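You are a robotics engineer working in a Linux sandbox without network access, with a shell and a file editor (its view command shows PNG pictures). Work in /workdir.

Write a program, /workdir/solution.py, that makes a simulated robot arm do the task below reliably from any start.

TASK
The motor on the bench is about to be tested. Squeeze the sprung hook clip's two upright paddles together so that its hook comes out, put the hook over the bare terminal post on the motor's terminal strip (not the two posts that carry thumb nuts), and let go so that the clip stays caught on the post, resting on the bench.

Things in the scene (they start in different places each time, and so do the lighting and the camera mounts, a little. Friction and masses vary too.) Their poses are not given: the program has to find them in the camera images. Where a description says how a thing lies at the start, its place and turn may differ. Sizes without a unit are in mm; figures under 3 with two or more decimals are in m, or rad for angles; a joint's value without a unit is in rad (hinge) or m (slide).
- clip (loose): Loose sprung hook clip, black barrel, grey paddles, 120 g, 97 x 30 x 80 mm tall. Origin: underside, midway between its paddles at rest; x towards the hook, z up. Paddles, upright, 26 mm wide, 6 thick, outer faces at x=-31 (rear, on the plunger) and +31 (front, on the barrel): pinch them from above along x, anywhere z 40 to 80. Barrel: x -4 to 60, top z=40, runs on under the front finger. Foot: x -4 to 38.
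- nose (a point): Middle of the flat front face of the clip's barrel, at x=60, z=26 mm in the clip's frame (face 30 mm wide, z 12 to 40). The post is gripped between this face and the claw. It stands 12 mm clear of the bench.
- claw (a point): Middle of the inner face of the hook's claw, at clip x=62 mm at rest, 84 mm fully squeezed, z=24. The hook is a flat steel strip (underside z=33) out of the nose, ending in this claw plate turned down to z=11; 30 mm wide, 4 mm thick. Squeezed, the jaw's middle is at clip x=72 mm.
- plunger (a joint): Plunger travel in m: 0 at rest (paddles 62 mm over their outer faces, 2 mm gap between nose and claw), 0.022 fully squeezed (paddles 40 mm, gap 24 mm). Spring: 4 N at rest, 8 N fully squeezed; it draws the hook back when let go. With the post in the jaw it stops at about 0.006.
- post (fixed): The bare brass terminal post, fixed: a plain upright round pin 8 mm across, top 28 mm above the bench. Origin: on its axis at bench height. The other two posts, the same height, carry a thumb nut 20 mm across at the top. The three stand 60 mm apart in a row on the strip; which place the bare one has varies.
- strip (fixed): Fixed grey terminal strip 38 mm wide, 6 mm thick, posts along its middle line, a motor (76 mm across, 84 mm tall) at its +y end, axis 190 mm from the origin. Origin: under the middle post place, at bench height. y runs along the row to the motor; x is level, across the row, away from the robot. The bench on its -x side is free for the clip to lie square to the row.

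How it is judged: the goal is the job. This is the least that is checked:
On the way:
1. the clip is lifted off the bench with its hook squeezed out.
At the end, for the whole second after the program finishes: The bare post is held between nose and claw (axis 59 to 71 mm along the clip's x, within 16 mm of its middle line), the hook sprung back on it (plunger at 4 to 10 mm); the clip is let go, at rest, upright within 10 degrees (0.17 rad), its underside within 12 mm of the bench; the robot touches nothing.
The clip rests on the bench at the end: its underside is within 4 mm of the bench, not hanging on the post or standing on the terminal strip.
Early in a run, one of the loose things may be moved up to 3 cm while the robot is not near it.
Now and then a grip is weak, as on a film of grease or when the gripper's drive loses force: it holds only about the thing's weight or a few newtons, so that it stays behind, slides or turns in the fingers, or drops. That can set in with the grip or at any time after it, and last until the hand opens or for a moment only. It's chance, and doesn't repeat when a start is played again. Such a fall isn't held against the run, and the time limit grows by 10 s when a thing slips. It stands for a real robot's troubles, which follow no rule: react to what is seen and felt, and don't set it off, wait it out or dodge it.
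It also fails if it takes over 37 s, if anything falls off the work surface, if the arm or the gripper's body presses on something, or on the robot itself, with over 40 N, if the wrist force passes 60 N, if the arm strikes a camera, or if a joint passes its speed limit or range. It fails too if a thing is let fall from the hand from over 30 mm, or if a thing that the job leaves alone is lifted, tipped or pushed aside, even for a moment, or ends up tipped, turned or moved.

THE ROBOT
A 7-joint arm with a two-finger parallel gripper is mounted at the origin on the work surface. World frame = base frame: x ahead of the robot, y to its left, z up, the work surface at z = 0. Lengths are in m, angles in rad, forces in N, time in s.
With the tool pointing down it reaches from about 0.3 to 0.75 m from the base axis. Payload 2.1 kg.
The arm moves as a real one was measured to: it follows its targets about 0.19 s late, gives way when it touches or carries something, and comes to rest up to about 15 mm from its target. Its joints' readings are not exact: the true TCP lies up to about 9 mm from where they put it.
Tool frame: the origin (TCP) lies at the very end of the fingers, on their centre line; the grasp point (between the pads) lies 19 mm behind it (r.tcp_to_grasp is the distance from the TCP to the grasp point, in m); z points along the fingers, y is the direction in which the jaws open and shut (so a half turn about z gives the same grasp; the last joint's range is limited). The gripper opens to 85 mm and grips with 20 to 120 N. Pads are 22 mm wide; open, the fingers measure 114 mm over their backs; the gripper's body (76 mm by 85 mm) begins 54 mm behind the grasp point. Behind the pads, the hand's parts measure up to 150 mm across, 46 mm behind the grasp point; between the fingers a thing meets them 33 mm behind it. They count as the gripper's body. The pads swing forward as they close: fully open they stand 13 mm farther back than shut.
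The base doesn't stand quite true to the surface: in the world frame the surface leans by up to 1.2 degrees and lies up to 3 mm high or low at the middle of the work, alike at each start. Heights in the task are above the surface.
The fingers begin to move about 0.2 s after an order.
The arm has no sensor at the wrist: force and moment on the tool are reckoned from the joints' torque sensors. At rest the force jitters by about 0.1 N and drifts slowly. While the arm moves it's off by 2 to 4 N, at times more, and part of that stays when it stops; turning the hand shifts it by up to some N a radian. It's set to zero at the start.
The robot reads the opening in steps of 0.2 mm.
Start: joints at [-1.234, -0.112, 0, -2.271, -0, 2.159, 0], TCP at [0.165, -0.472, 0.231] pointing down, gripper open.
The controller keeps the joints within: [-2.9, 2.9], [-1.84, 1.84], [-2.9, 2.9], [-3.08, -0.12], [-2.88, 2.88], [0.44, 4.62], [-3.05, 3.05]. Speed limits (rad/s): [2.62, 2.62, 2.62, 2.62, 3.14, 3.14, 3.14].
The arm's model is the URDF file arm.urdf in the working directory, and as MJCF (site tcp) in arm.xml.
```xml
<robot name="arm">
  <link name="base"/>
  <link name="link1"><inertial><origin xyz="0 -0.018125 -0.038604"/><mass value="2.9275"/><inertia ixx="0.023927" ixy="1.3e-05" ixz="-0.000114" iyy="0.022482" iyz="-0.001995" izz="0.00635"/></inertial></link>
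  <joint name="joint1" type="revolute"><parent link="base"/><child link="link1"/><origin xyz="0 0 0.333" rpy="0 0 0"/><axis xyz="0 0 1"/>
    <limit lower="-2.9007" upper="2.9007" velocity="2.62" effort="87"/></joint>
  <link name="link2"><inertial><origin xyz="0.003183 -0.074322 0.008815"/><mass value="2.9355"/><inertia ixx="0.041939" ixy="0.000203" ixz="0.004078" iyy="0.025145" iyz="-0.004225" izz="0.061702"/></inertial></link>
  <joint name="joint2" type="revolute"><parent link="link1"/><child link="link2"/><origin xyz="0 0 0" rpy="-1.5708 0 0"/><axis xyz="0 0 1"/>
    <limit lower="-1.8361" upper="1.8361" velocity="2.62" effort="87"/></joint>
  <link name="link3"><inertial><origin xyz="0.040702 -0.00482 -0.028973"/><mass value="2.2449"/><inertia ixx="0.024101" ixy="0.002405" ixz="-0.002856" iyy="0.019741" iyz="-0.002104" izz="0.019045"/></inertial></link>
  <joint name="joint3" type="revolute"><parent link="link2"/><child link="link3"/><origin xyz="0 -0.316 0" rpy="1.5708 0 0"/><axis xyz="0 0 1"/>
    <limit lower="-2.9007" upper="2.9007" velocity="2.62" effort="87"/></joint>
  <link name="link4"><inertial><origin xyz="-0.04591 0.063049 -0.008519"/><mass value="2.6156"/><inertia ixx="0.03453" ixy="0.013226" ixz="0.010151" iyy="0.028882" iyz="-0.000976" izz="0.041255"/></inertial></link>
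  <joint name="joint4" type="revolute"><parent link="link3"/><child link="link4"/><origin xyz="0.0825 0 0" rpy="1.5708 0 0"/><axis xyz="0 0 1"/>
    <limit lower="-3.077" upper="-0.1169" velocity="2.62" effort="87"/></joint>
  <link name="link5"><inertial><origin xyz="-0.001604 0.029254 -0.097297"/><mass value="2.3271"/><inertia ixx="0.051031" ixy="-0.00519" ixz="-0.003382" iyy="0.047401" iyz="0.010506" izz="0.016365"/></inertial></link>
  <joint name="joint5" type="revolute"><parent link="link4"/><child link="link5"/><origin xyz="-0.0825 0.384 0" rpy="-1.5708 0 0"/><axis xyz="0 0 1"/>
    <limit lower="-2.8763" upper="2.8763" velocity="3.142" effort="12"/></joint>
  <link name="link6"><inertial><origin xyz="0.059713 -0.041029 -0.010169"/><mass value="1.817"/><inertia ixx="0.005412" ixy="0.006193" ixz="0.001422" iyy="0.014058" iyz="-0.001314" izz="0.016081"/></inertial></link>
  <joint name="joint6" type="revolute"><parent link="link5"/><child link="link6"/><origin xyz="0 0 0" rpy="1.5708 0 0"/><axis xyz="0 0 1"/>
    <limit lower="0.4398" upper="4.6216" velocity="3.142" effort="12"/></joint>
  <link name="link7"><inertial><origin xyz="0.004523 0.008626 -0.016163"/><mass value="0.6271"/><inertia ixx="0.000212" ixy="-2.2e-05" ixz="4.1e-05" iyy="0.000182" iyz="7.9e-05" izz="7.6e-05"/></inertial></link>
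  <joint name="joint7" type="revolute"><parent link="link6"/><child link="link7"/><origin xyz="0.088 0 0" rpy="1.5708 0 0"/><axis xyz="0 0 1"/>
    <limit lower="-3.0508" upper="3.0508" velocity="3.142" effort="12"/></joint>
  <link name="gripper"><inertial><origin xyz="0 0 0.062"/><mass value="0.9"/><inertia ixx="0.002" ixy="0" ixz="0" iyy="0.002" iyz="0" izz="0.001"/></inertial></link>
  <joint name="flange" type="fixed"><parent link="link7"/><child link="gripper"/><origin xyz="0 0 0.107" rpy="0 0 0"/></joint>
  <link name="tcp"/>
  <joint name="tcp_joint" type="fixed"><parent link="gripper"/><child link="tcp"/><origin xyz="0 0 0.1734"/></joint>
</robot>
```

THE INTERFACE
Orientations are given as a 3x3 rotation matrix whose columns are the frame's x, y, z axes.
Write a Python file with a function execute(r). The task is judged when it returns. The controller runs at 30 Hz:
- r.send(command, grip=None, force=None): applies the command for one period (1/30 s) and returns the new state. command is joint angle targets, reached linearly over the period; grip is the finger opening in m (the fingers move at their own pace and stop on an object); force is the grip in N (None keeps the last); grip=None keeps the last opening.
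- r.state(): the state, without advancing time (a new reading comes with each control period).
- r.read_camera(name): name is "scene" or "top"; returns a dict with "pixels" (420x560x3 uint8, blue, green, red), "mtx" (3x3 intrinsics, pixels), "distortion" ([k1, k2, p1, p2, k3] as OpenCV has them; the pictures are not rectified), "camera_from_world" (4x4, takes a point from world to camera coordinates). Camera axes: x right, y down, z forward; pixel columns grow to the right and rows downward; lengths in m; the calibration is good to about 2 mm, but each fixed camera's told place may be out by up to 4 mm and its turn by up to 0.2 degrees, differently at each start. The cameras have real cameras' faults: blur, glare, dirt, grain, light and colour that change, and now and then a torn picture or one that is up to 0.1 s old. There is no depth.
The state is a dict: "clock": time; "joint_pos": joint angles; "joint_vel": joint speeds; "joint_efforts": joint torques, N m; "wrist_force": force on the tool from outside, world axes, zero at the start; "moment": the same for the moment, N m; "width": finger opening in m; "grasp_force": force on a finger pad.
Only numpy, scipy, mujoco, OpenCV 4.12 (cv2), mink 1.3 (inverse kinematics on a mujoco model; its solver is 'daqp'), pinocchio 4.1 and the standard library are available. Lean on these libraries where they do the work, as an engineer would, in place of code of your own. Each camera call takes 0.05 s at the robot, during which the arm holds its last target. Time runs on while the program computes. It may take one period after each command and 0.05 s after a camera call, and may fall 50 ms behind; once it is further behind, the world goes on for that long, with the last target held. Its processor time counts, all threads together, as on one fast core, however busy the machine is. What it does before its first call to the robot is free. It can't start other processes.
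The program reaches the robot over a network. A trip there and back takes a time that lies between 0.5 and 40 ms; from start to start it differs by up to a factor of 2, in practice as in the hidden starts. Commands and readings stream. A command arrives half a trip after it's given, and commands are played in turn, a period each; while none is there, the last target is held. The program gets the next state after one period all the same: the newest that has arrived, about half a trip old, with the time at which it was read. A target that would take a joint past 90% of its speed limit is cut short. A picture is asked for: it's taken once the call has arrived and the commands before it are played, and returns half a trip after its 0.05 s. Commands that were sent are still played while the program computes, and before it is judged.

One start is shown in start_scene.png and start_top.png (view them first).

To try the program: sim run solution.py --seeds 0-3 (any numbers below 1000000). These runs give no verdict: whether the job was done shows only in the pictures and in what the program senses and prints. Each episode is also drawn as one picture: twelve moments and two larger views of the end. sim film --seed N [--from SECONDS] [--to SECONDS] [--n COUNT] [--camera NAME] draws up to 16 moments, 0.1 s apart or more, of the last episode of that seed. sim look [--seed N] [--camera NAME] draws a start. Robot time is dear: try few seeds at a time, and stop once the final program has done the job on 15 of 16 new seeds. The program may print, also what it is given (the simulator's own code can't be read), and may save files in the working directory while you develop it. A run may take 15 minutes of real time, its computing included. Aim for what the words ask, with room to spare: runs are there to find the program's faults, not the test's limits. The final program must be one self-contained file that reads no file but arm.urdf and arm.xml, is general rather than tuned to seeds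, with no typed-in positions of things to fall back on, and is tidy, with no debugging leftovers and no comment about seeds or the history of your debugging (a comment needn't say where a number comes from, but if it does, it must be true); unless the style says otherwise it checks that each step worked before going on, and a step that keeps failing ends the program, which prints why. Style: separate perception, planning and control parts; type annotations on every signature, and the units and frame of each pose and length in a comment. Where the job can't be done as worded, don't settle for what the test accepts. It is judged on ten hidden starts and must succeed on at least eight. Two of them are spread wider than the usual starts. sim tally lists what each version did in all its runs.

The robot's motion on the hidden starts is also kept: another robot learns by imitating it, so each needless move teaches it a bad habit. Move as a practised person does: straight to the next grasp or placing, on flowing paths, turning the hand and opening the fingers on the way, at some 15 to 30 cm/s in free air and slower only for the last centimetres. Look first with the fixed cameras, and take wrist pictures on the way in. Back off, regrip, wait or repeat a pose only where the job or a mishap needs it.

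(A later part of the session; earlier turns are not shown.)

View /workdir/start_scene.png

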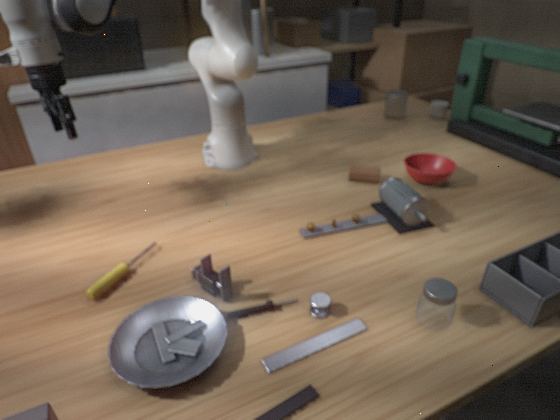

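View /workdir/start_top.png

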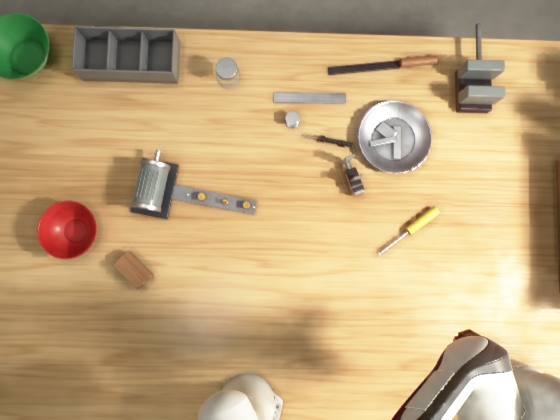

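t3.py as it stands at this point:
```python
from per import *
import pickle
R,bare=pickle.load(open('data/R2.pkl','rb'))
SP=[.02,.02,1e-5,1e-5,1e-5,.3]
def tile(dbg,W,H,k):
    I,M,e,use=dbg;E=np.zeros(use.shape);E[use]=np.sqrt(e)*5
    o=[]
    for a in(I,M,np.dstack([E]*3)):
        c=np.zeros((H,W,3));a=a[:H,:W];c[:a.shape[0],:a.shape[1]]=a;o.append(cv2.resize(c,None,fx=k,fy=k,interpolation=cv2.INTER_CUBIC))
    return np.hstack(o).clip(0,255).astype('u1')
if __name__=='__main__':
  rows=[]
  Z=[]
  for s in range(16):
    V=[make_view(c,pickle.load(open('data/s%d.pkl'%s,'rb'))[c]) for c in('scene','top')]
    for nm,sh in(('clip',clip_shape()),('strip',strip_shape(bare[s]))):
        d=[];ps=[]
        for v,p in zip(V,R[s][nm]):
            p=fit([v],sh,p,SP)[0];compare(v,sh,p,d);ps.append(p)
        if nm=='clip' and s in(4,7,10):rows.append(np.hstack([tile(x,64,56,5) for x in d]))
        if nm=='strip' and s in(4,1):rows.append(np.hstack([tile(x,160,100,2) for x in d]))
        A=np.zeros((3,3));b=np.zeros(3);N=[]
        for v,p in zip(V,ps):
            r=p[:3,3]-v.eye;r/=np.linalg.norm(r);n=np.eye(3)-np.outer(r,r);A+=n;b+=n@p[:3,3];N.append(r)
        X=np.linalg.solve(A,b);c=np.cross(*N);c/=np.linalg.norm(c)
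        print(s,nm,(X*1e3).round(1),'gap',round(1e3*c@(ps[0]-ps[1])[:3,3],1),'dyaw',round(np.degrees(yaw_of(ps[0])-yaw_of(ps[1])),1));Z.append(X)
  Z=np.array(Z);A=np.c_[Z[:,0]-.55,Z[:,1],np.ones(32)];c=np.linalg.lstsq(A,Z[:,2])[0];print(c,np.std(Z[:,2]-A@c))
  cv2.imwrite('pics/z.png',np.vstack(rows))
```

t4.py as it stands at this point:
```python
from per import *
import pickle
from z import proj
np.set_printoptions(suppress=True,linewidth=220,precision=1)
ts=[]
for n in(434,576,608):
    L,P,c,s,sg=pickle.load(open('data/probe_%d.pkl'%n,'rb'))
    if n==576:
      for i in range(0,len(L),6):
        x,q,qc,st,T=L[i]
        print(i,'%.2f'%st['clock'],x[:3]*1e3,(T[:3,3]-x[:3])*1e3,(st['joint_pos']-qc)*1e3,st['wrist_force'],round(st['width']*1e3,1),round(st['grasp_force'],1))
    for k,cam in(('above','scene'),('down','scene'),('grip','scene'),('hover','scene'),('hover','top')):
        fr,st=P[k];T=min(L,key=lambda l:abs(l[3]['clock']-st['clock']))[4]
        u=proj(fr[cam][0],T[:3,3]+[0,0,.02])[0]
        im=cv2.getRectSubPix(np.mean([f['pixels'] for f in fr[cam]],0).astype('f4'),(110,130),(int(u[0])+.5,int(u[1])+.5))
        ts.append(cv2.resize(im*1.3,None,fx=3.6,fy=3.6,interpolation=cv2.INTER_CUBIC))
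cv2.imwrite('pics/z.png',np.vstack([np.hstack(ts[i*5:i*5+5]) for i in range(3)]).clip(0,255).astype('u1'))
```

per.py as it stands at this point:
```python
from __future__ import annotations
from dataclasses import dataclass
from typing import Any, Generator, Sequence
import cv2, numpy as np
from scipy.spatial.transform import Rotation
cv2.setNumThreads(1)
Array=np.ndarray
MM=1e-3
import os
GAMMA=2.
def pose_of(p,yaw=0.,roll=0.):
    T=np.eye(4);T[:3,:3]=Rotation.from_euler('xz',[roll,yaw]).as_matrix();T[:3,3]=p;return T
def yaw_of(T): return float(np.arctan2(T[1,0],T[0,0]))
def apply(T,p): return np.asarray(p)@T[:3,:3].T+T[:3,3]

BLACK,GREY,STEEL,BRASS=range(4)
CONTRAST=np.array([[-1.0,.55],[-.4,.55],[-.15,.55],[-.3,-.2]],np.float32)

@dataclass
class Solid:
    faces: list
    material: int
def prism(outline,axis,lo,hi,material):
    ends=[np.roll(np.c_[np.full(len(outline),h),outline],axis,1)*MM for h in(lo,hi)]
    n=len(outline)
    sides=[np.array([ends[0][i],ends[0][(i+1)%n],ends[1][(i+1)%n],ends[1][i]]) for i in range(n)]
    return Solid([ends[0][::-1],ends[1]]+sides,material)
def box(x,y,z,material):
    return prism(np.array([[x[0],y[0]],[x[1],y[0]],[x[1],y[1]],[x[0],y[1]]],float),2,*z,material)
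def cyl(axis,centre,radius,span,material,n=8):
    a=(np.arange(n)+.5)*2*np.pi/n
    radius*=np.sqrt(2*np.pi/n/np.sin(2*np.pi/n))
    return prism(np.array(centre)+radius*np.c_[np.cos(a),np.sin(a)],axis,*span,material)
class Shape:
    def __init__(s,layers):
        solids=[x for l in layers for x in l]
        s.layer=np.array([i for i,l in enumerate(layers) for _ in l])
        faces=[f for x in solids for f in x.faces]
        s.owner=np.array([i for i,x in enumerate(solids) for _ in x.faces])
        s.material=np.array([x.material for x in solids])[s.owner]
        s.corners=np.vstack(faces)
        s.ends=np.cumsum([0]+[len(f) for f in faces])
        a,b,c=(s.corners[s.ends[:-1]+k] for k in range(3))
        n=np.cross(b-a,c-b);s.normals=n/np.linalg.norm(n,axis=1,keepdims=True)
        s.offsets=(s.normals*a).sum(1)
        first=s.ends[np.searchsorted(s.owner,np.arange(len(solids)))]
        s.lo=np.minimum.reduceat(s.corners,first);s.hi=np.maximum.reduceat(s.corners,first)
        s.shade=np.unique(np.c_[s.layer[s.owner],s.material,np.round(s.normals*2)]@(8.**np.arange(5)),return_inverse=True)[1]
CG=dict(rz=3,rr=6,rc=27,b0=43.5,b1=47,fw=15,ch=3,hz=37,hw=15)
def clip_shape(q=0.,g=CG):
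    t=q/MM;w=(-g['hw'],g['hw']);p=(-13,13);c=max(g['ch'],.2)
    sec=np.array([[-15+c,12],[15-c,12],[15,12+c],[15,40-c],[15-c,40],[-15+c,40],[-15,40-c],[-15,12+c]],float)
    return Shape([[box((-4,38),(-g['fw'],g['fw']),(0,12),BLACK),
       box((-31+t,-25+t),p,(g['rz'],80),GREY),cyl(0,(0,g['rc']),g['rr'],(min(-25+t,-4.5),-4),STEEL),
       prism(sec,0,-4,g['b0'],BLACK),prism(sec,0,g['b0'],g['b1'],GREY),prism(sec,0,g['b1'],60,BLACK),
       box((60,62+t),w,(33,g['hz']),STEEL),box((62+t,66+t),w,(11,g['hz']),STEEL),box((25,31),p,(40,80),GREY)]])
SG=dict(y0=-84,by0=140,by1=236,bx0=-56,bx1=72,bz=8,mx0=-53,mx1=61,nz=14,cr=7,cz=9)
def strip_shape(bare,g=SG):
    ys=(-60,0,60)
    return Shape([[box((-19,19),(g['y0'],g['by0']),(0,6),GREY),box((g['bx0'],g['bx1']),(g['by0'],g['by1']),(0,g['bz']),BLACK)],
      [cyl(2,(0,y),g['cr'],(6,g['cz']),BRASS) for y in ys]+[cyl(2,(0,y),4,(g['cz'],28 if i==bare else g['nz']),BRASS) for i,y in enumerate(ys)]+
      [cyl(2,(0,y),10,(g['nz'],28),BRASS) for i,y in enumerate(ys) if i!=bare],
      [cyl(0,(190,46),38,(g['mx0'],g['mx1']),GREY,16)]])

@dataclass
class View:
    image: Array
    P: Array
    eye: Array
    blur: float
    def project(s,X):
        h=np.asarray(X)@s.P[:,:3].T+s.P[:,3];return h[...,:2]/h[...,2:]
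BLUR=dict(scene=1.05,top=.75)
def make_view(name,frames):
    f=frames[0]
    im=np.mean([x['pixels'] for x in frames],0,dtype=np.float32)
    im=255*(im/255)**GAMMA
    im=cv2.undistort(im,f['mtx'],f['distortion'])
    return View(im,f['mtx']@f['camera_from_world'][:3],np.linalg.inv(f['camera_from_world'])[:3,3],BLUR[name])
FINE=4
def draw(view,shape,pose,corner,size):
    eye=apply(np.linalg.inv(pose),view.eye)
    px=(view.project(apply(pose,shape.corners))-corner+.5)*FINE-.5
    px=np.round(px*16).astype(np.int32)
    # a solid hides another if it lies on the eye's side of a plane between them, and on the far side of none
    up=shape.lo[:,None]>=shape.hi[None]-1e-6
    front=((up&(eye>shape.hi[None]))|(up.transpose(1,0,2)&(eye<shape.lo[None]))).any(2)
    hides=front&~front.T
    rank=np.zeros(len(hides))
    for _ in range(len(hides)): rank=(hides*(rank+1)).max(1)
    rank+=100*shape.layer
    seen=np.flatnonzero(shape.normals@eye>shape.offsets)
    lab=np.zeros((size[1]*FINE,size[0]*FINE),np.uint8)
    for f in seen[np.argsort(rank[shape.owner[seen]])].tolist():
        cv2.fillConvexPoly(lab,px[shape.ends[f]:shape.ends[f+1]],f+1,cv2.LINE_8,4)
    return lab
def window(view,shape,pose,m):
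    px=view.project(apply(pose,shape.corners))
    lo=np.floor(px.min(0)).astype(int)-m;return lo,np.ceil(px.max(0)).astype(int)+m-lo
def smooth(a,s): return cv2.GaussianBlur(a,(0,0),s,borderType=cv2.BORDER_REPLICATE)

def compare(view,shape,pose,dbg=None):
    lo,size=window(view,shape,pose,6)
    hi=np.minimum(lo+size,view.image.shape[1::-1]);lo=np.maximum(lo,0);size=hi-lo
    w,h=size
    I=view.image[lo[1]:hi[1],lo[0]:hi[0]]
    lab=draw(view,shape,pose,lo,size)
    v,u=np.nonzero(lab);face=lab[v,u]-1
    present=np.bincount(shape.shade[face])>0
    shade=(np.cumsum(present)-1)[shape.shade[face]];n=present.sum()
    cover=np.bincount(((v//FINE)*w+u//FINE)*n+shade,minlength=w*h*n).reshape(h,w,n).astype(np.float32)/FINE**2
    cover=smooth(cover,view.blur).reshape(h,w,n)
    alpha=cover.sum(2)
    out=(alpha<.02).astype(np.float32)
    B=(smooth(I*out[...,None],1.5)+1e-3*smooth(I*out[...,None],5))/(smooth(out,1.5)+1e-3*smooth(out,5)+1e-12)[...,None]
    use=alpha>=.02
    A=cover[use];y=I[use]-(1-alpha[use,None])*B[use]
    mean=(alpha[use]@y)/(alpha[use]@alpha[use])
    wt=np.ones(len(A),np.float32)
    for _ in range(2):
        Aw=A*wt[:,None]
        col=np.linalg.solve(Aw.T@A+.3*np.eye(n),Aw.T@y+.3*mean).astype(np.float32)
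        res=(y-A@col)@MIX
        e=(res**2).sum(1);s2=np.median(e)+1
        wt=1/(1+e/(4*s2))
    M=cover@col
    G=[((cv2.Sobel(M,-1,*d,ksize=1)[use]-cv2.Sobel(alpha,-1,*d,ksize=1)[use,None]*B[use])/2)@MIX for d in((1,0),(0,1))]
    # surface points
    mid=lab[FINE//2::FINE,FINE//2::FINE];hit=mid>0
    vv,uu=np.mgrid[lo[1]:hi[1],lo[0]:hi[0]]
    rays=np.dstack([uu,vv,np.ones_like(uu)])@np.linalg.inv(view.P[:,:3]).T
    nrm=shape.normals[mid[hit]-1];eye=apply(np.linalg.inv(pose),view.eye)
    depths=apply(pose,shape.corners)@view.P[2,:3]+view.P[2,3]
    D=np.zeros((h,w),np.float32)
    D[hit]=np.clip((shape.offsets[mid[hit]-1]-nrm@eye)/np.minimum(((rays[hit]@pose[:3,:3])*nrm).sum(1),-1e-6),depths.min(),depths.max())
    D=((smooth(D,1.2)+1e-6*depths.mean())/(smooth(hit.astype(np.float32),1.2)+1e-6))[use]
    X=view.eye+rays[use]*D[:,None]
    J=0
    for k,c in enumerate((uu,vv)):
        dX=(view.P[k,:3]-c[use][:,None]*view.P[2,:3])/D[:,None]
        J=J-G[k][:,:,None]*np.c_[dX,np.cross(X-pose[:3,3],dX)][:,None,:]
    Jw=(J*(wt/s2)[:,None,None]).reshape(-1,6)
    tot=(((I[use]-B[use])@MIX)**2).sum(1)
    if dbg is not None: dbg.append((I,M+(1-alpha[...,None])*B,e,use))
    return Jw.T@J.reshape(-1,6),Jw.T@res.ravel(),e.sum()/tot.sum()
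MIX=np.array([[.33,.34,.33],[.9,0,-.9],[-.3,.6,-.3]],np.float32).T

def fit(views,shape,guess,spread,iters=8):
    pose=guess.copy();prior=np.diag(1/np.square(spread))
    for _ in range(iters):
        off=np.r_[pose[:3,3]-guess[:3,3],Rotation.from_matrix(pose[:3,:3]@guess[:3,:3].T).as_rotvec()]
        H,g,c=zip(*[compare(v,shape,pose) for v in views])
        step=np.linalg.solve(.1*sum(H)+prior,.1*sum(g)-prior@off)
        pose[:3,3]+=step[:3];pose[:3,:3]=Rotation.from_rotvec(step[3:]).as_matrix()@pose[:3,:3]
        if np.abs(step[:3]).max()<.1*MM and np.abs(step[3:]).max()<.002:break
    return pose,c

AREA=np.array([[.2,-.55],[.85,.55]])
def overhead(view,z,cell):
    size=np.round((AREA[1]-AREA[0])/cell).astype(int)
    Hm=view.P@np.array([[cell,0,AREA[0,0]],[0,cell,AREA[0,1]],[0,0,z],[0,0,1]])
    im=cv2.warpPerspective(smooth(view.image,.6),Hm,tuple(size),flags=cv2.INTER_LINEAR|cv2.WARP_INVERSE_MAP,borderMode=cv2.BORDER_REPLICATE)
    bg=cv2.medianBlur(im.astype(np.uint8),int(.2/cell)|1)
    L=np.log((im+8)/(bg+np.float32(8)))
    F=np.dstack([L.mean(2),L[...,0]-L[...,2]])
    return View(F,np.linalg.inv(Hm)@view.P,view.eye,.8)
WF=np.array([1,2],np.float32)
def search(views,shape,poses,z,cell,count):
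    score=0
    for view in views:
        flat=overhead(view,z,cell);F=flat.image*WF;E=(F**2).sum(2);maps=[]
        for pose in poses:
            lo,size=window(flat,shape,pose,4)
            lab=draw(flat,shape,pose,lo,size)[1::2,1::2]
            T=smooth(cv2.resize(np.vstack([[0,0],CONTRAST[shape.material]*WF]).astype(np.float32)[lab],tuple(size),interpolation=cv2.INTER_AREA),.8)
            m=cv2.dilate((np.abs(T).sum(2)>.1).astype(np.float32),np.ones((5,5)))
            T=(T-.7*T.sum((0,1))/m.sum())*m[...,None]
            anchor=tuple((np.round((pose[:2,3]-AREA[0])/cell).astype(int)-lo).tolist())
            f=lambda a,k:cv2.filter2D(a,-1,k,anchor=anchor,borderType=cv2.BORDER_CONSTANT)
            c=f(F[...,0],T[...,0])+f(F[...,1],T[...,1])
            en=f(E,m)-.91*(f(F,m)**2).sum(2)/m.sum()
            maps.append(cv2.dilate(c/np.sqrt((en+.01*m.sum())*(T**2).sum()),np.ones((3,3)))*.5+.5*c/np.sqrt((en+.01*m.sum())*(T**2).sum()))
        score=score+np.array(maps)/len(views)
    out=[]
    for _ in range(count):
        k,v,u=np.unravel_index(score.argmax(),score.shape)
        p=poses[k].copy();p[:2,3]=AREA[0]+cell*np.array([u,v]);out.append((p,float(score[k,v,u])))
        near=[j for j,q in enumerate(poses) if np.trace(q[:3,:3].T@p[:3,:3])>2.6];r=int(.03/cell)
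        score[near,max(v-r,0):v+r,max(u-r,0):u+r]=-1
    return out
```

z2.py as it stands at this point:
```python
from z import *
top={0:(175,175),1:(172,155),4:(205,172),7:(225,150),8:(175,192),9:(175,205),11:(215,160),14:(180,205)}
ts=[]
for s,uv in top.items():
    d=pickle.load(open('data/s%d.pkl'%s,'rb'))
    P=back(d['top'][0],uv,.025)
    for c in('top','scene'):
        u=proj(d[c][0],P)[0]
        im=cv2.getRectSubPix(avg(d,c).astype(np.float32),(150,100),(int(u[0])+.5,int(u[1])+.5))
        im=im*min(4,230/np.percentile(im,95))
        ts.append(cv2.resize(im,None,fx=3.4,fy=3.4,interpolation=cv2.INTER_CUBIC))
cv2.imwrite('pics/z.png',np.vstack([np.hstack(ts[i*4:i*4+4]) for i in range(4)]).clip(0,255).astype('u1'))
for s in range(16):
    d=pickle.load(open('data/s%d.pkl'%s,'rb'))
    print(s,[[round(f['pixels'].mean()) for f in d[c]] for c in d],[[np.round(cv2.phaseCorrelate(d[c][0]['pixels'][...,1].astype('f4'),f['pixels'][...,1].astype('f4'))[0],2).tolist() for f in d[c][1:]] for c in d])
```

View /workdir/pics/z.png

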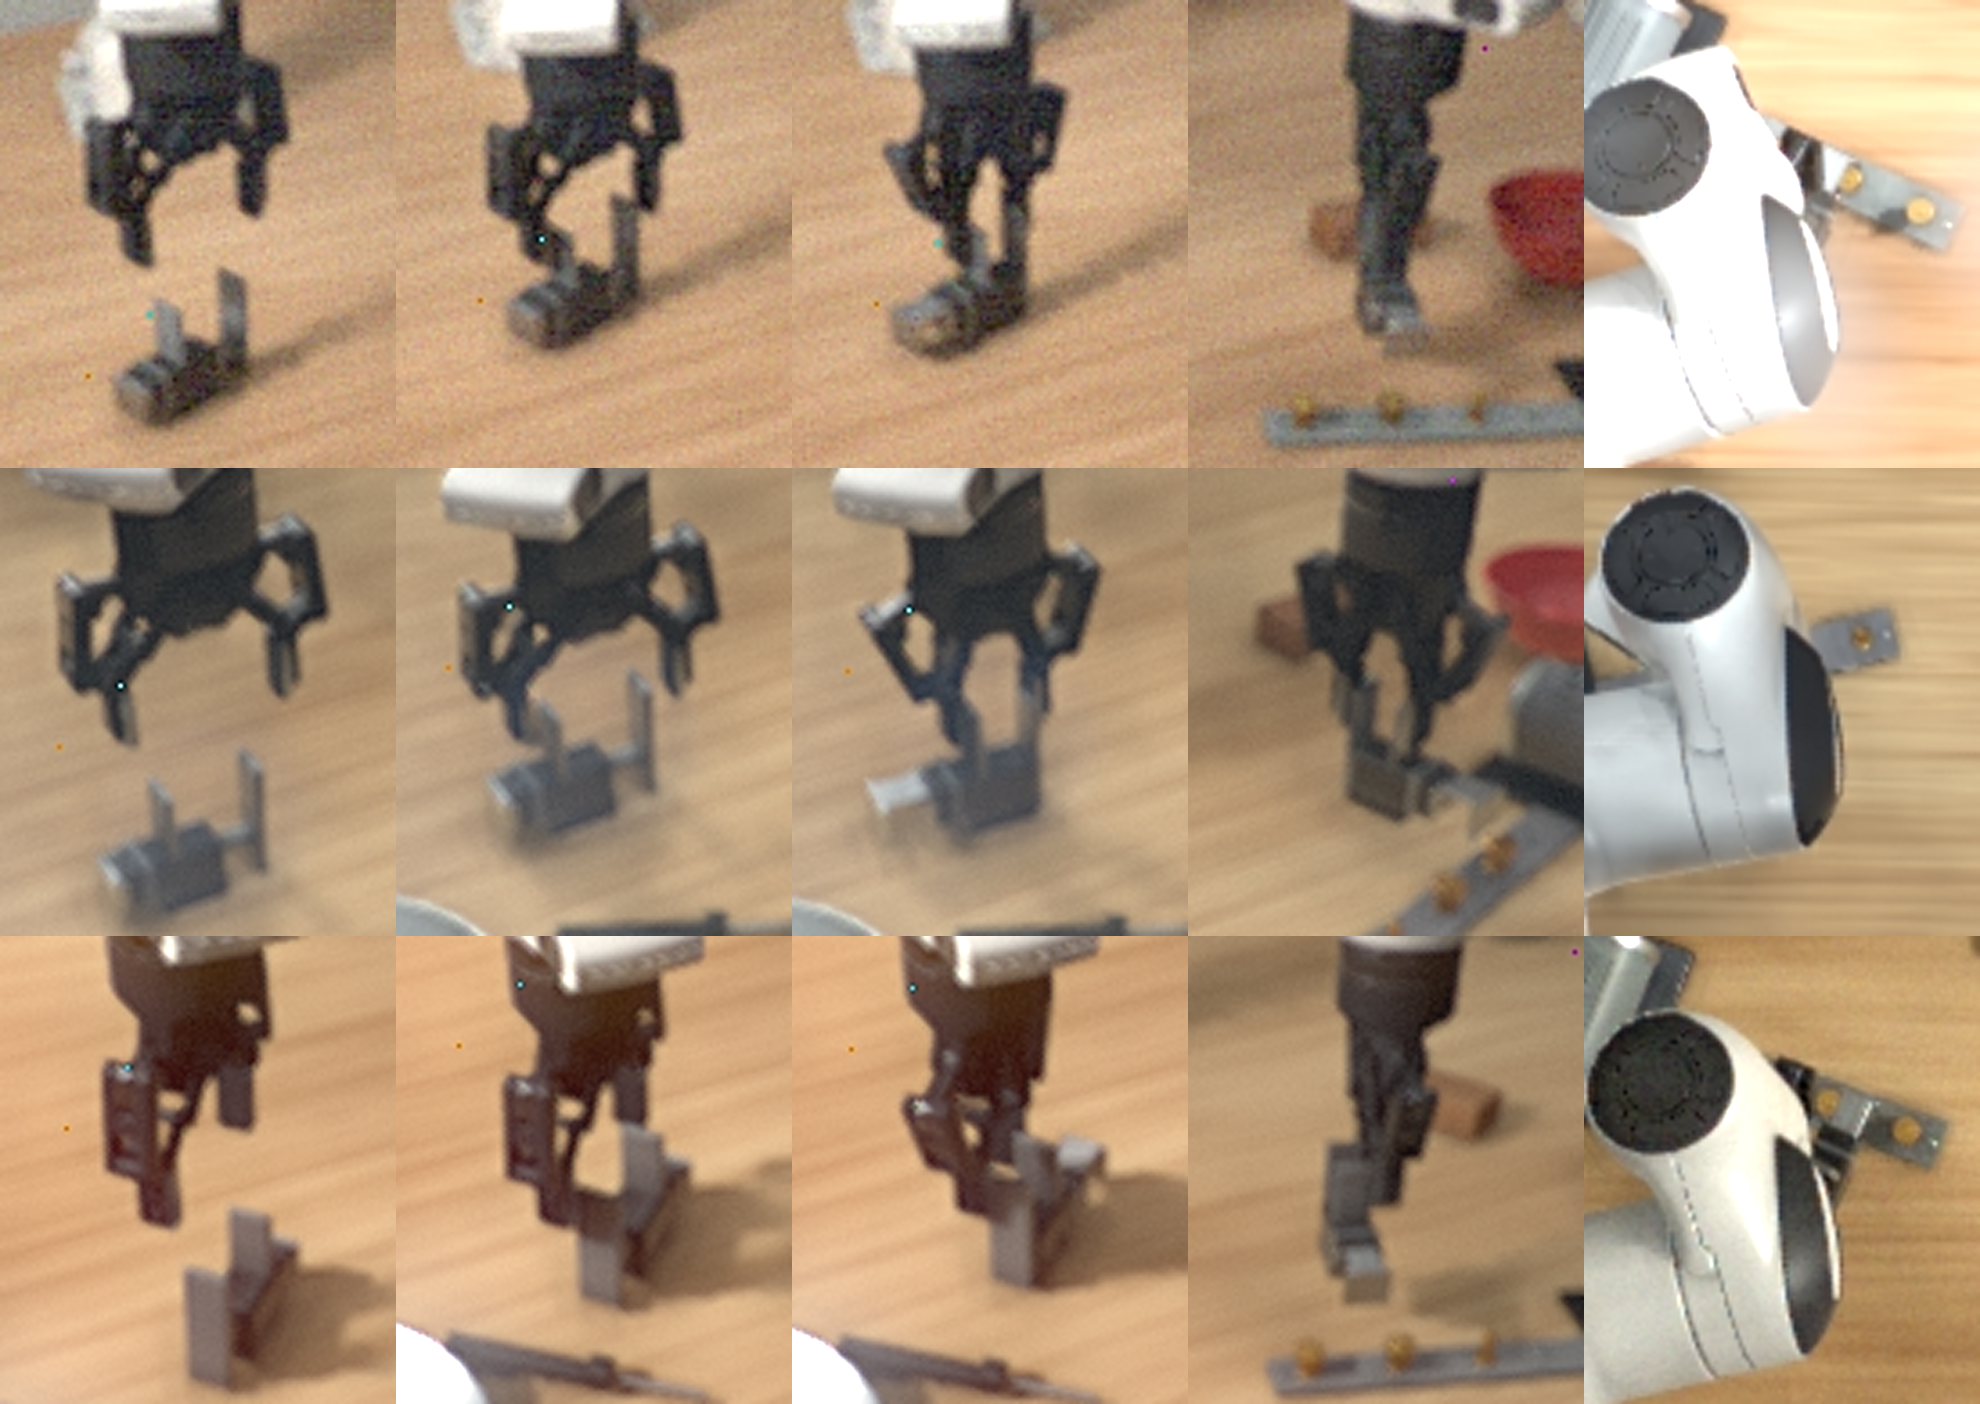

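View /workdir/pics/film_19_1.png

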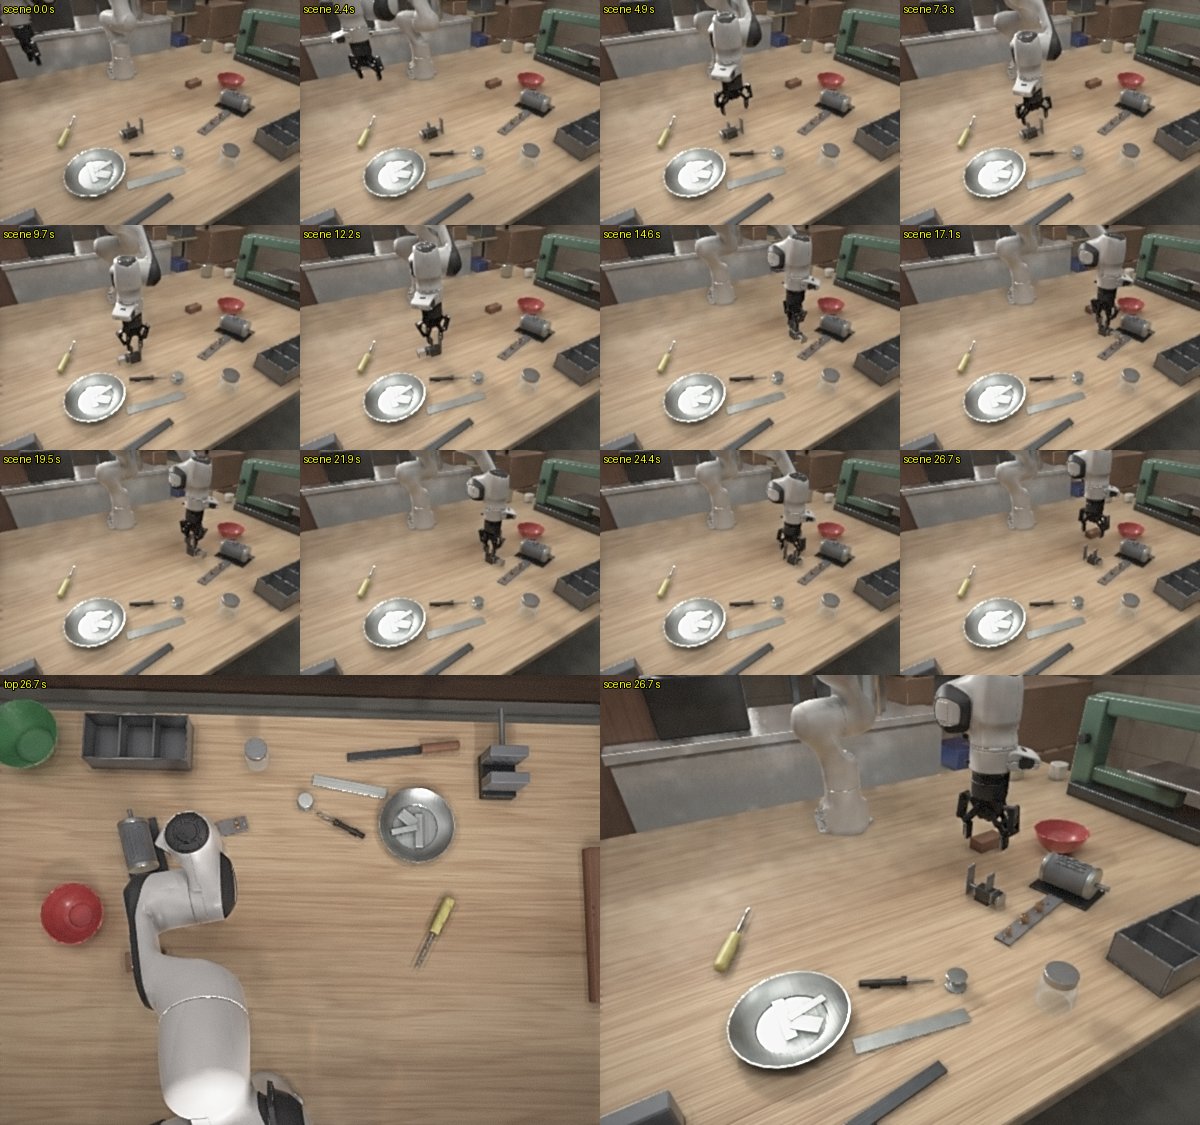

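```bash
cd /workdir; cat > t5.py <<'E'
import pickle,numpy as np
np.set_printoptions(suppress=True,linewidth=220,precision=3)
from scipy.signal import savgol_filter as sg
for j in range(7):
  for n in(434,576,608):
    L=pickle.load(open('data/probe_%d.pkl'%n,'rb'))[0]
    t=np.array([l[3]['clock'] for l in L]);qc=np.array([l[2][j] for l in L]);q=np.array([l[3]['joint_pos'][j] for l in L])
    v=sg(q,5,2,1,1/30);a=sg(q,7,3,2,1/30);best=[]
    for d in(0,1,2,3):
        e=np.roll(qc,d)-q;i=np.arange(len(q));m=(abs(v)>.008)&(i>5)&~((i>225)&(i<275))&~((i>570)&(i<645))
        if m.sum()<10:continue
        A=np.c_[v,np.sign(v),a,np.ones(len(v)),(i>250)&(i<600)][m];c=np.linalg.lstsq(A,e[m])[0];best.append((np.std(e[m]-A@c),d,c))
    if best:print(j+1,n,'rms',np.array([b[0]*1e3 for b in best]),'d=0',best[0][2]*[1,1e3,1,1e3,1e3],'d=2',best[2][2]*[1,1e3,1,1e3,1e3])
E
python3 t5.py
python3 - <<'E'
t=open('/workdir/per.py').read()
t=t.replace("@dataclass\nclass View",'''HG=dict(ft=9,fb=14,fw=11,sw=19,sr=5,cw=13,cr=6,dw=12,dr=6,ow=10,orr=6,bz=-112,pz=-90,px=25,py=30,br=37.5,top=-150)
def hand_shape(width,g=HG):
    h=width/MM/2
    inner=np.array([13.2,-101.7]);outer=np.array([30.6,-107.7])
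    kn=inner+[h-5.7,np.sqrt(57.5**2-(h-5.7)**2)];heel=kn+[18,-6.5]
    d=heel-outer;L=np.linalg.norm(d);a=(L*L+31.7**2-47.6**2)/2/L
    el=outer+(a*d+np.sqrt(max(31.7**2-a*a,0))*np.array([d[1],-d[0]]))/L
    def bar(p,q,r):
        u=(q-p)/np.linalg.norm(q-p)*r;n=np.array([-u[1],u[0]]);return np.array([p-.7*u-n,q+.7*u-n,q+.7*u+n,p-.7*u+n])
    z=kn[1]
    parts=[(np.array([[h,z+5],[h+g['fb'],z+5],[h+g['ft'],z+44.5],[h,z+44.5]]),g['fw']),(bar(inner,kn,g['sr']),g['sw']),(bar(el,heel,g['cr']),g['cw']),(bar(outer,el,g['dr']),g['dw']),(bar(heel,kn,g['orr']),g['ow'])]
    S=[prism((o*[s,1])[::s],0,-w,w,BLACK) for o,w in parts for s in(1,-1)]
    return Shape([S+[cyl(2,(0,0),g['br'],(g['top'],g['bz']),BLACK,12),box((-g['px'],g['px']),(-g['py'],g['py']),(g['bz'],g['pz']),BLACK)]])
@dataclass
class View''')
t=t.replace("def compare(view,shape,pose,dbg=None):","def compare(view,shape,pose,dbg=None,others=()):")
t=t.replace("    out=(alpha<.02).astype(np.float32)","""    free=np.ones((h,w),bool)
    for o in others: free&=smooth((draw(view,*o,lo,size)[FINE//2::FINE,FINE//2::FINE]>0).astype(np.float32),view.blur)<.04
    out=((alpha<.02)&free).astype(np.float32)""").replace("use=alpha>=.02","use=(alpha>=.02)&free")
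t=t.replace("spread,iters=8):","spread,iters=8,others=()):").replace("compare(v,shape,pose) for","compare(v,shape,pose,None,others) for")
t+="\nWRIST=Shape([[cyl(2,(0,0),70,(-230,-172),GREY)]])\n"
open('/workdir/per.py','w').write(t)
E
cat > t6.py <<'E'
from per import *
from t3 import tile
import pickle
np.set_printoptions(suppress=True,linewidth=220,precision=1)
D=[]
for n in(434,576,608):
    L,P,c,s,sg=pickle.load(open('data/probe_%d.pkl'%n,'rb'))
    for k in('above','down','grip','lift','hover','set','end'):
        fr,st=P[k];T=min(L,key=lambda l:abs(l[3]['clock']-st['clock']))[4];v=make_view('scene',fr['scene'])
        held=k not in('above','down','end')
        C=T@np.array([[0,sg,0,0],[sg,0,0,-sg*.011],[0,0,-1,.06],[0,0,0,1]]) if held else c
        D.append([n,k,v,T,st['width'],[(WRIST,T),(clip_shape(.022*held),C)],T.copy()])
SP=[.006]*3+[.002]*3
def cost(g,upd=False):
    t=0
    for d in D:
        sh=hand_shape(d[4],g)
        if upd:d[6]=fit([d[2]],sh,d[3],SP,15,d[5])[0]
        t+=np.log(compare(d[2],sh,d[6],None,d[5])[2])
    return t/len(D)
g=dict(HG)
for st in(3,2,1,1):
    best=cost(g,True);print(np.exp(best))
    for k in list(g)[:-1]:
        for s in(1,-1):
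            for _ in range(4):
                h=dict(g);h[k]+=s*st*.7;c=cost(h)
                if c<best-2e-3:best,g=c,h
                else:break
print(np.exp(cost(g,True)),{k:round(v,1) for k,v in g.items()})
ts=[]
for n,k,v,T,w,o,F in D:
    dbg=[];c=compare(v,hand_shape(w,g),F,dbg,o)[2]
    print(n,k,T[:3,3]*1e3,(F-T)[:3,3]*1e3,v.project(F[:3,3])-v.project(T[:3,3]),round(float(c),3))
    if k in('above','hover'):ts.append(tile(dbg[0],85,90,3.5))
cv2.imwrite('pics/z.png',np.vstack([np.hstack(ts[i*2:i*2+2]) for i in range(3)]))
E
OMP_NUM_THREADS=1 python3 t6.py
```

View /workdir/pics/z.png

```text
1 434 rms [2.972 2.829 2.771 2.755] d=0 [0.173 2.648 0.016 2.648 6.053] d=2 [0.11  1.944 0.007 1.944 6.788]
1 576 rms [0.743 0.709 0.709 0.729] d=0 [ 0.172 10.94   0.017 -5.828  4.264] d=2 [ 0.11  10.762  0.007 -7.328  5.258]
1 608 rms [1.73  1.665 1.705 1.78 ] d=0 [ 0.172  2.777  0.017  2.777 -0.628] d=2 [0.109 2.18  0.007 2.18  0.089]
2 434 rms [5.315 5.218 5.425 5.791] d=0 [ 0.175 20.614  0.026 -6.141 -5.244] d=2 [ 0.137 17.996  0.015 -5.899 -5.486]
2 576 rms [6.968 6.391 6.182 6.231] d=0 [ 0.211 13.738  0.025 -1.012 -9.069] d=2 [ 0.159 12.908  0.014 -1.713 -8.377]
2 608 rms [5.903 5.077 4.7   4.67 ] d=0 [  0.214  14.08    0.026   0.097 -14.816] d=2 [  0.161  12.82    0.014  -0.615 -14.46 ]
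3 434 rms [0.481 0.498 0.5   0.502] d=0 [  0.019   8.244   0.006 -10.788   0.   ] d=2 [ -0.01    8.335   0.005 -10.605   0.   ]
3 576 rms [0.153 0.153 0.153 0.153] d=0 [-0.083  6.71   0.034 -8.469  0.   ] d=2 [-0.083  6.343  0.034 -8.102  0.   ]
3 608 rms [0.605 0.549 0.501 0.465] d=0 [ 0.058  4.648  0.011 -7.724  0.   ] d=2 [ 0.085  4.239  0.01  -7.573  0.   ]
4 434 rms [8.007 7.799 7.714 7.703] d=0 [ 0.227 13.586  0.026  1.319  7.035] d=2 [ 0.176 12.368  0.013  2.125  5.782]
4 576 rms [9.892 9.463 9.291 9.289] d=0 [ 0.225 17.657  0.024  5.657  2.685] d=2 [ 0.174 16.394  0.011  4.715  3.762]
4 608 rms [9.542 9.122 8.869 8.726] d=0 [  0.234  11.212   0.021   8.548 -13.39 ] d=2 [  0.176  10.766   0.009   7.787 -12.396]
6 434 rms [3.335 2.95  2.82  2.884] d=0 [ 0.168 25.06   0.018 -6.105  0.634] d=2 [ 0.116 24.155  0.009 -6.408  0.738]
6 576 rms [4.062 3.83  3.839 4.045] d=0 [ 0.146 26.227  0.018 -8.429  3.918] d=2 [ 0.1   24.966  0.009 -8.485  3.751]
6 608 rms [4.697 4.326 4.251 4.415] d=0 [ 0.148 25.087  0.018 -8.399  7.715] d=2 [ 0.102 23.71   0.01  -8.135  7.458]
7 434 rms [2.675 2.605 2.61  2.641] d=0 [ 0.219 13.404  0.01  -2.191 -2.851] d=2 [ 0.153 13.571 -0.002 -1.805 -3.004]
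7 576 rms [3.115 3.132 3.163 3.203] d=0 [  0.204  10.379   0.012 -10.379   5.735] d=2 [  0.138  10.33    0.001 -10.33    6.05 ]
7 608 rms [3.9   3.937 4.039 4.149] d=0 [ 0.192 15.168  0.013 -6.594  4.287] d=2 [ 0.127 14.725  0.003 -6.649  4.038]
0.047017332
0.029973906
0.025208997
0.024484502
0.02332756 {'ft': 7.6, 'fb': 14, 'fw': 8.9, 'sw': 13.4, 'sr': 5, 'cw': 11.6, 'cr': 6, 'dw': 5.7, 'dr': 3.9, 'ow': 7.9, 'orr': 6, 'bz': -114.8, 'pz': -78.8, 'px': 15.9, 'py': 27.2, 'br': 35.4, 'top': -150}
434 above [ 433.9 -146.1  104.6] [-7.4  2.9 -0.8] [-0.  -1.3] 0.016
434 down [ 434.3 -146.    49.5] [-9.7  3.  -2. ] [-0.3 -1.5] 0.015
434 grip [ 437.  -148.4   54.3] [-7.   2.  -0.1] [-0.3 -1.5] 0.013
434 lift [ 437.6 -147.5   96.6] [-4.9  1.5  0.8] [-0.2 -1.4] 0.013
434 hover [523.5 177.6  99.5] [-7.7  1.2  3.7] [-1.4 -2.7] 0.03
434 set [462.1 206.9  50.2] [-8.9  1.3  3.6] [-1.5 -2.6] 0.031
434 end [466.  209.  138.2] [-15.3   6.9  -3.5] [-1.7 -1.4] 0.029
576 above [ 576.7 -175.6  104.5] [-5.9  5.1 -9.7] [1.5 1.8] 0.045
576 down [ 577.8 -175.6   50.5] [-4.4  4.2 -7.8] [1.2 1.2] 0.038
576 grip [ 580.1 -179.5   55.1] [-1.5  2.7 -6.3] [1.1 1.6] 0.032
576 lift [ 582.6 -177.8   93.6] [-1.4  3.  -6.7] [1.3 1.9] 0.032
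576 hover [620.3 130.1  99.6] [-3.7  1.6 -6.3] [-0.8  1.5] 0.013
576 set [554.6 114.2  51.6] [-8.   4.4 -8.6] [-0.8  1. ] 0.012
576 end [560.7 115.6 138.6] [-14.5  10.4 -13.1] [-0.7  1.5] 0.02
608 above [ 608.5 -181.3  104.5] [-7.7  5.  -2.1] [ 0.8 -1.9] 0.028
608 down [ 608.9 -181.7   50.2] [-5.5  3.5  0.2] [ 0.5 -2.2] 0.024
608 grip [ 611.7 -181.2   54.8] [-7.   3.6 -2.4] [ 0.3 -1.6] 0.023
608 lift [ 614.4 -181.9   93.8] [-6.1  3.4 -2.2] [ 0.4 -1.3] 0.026
608 hover [517.  126.8 100.7] [-10.4   3.    3.3] [-1.4 -3.3] 0.026
608 set [449.2 151.1  51.9] [-14.2   4.1   0.7] [-1.8 -2.9] 0.032
608 end [454.9 153.1 139.2] [-16.6   6.4  -5.1] [-2.  -1.1] 0.029
```

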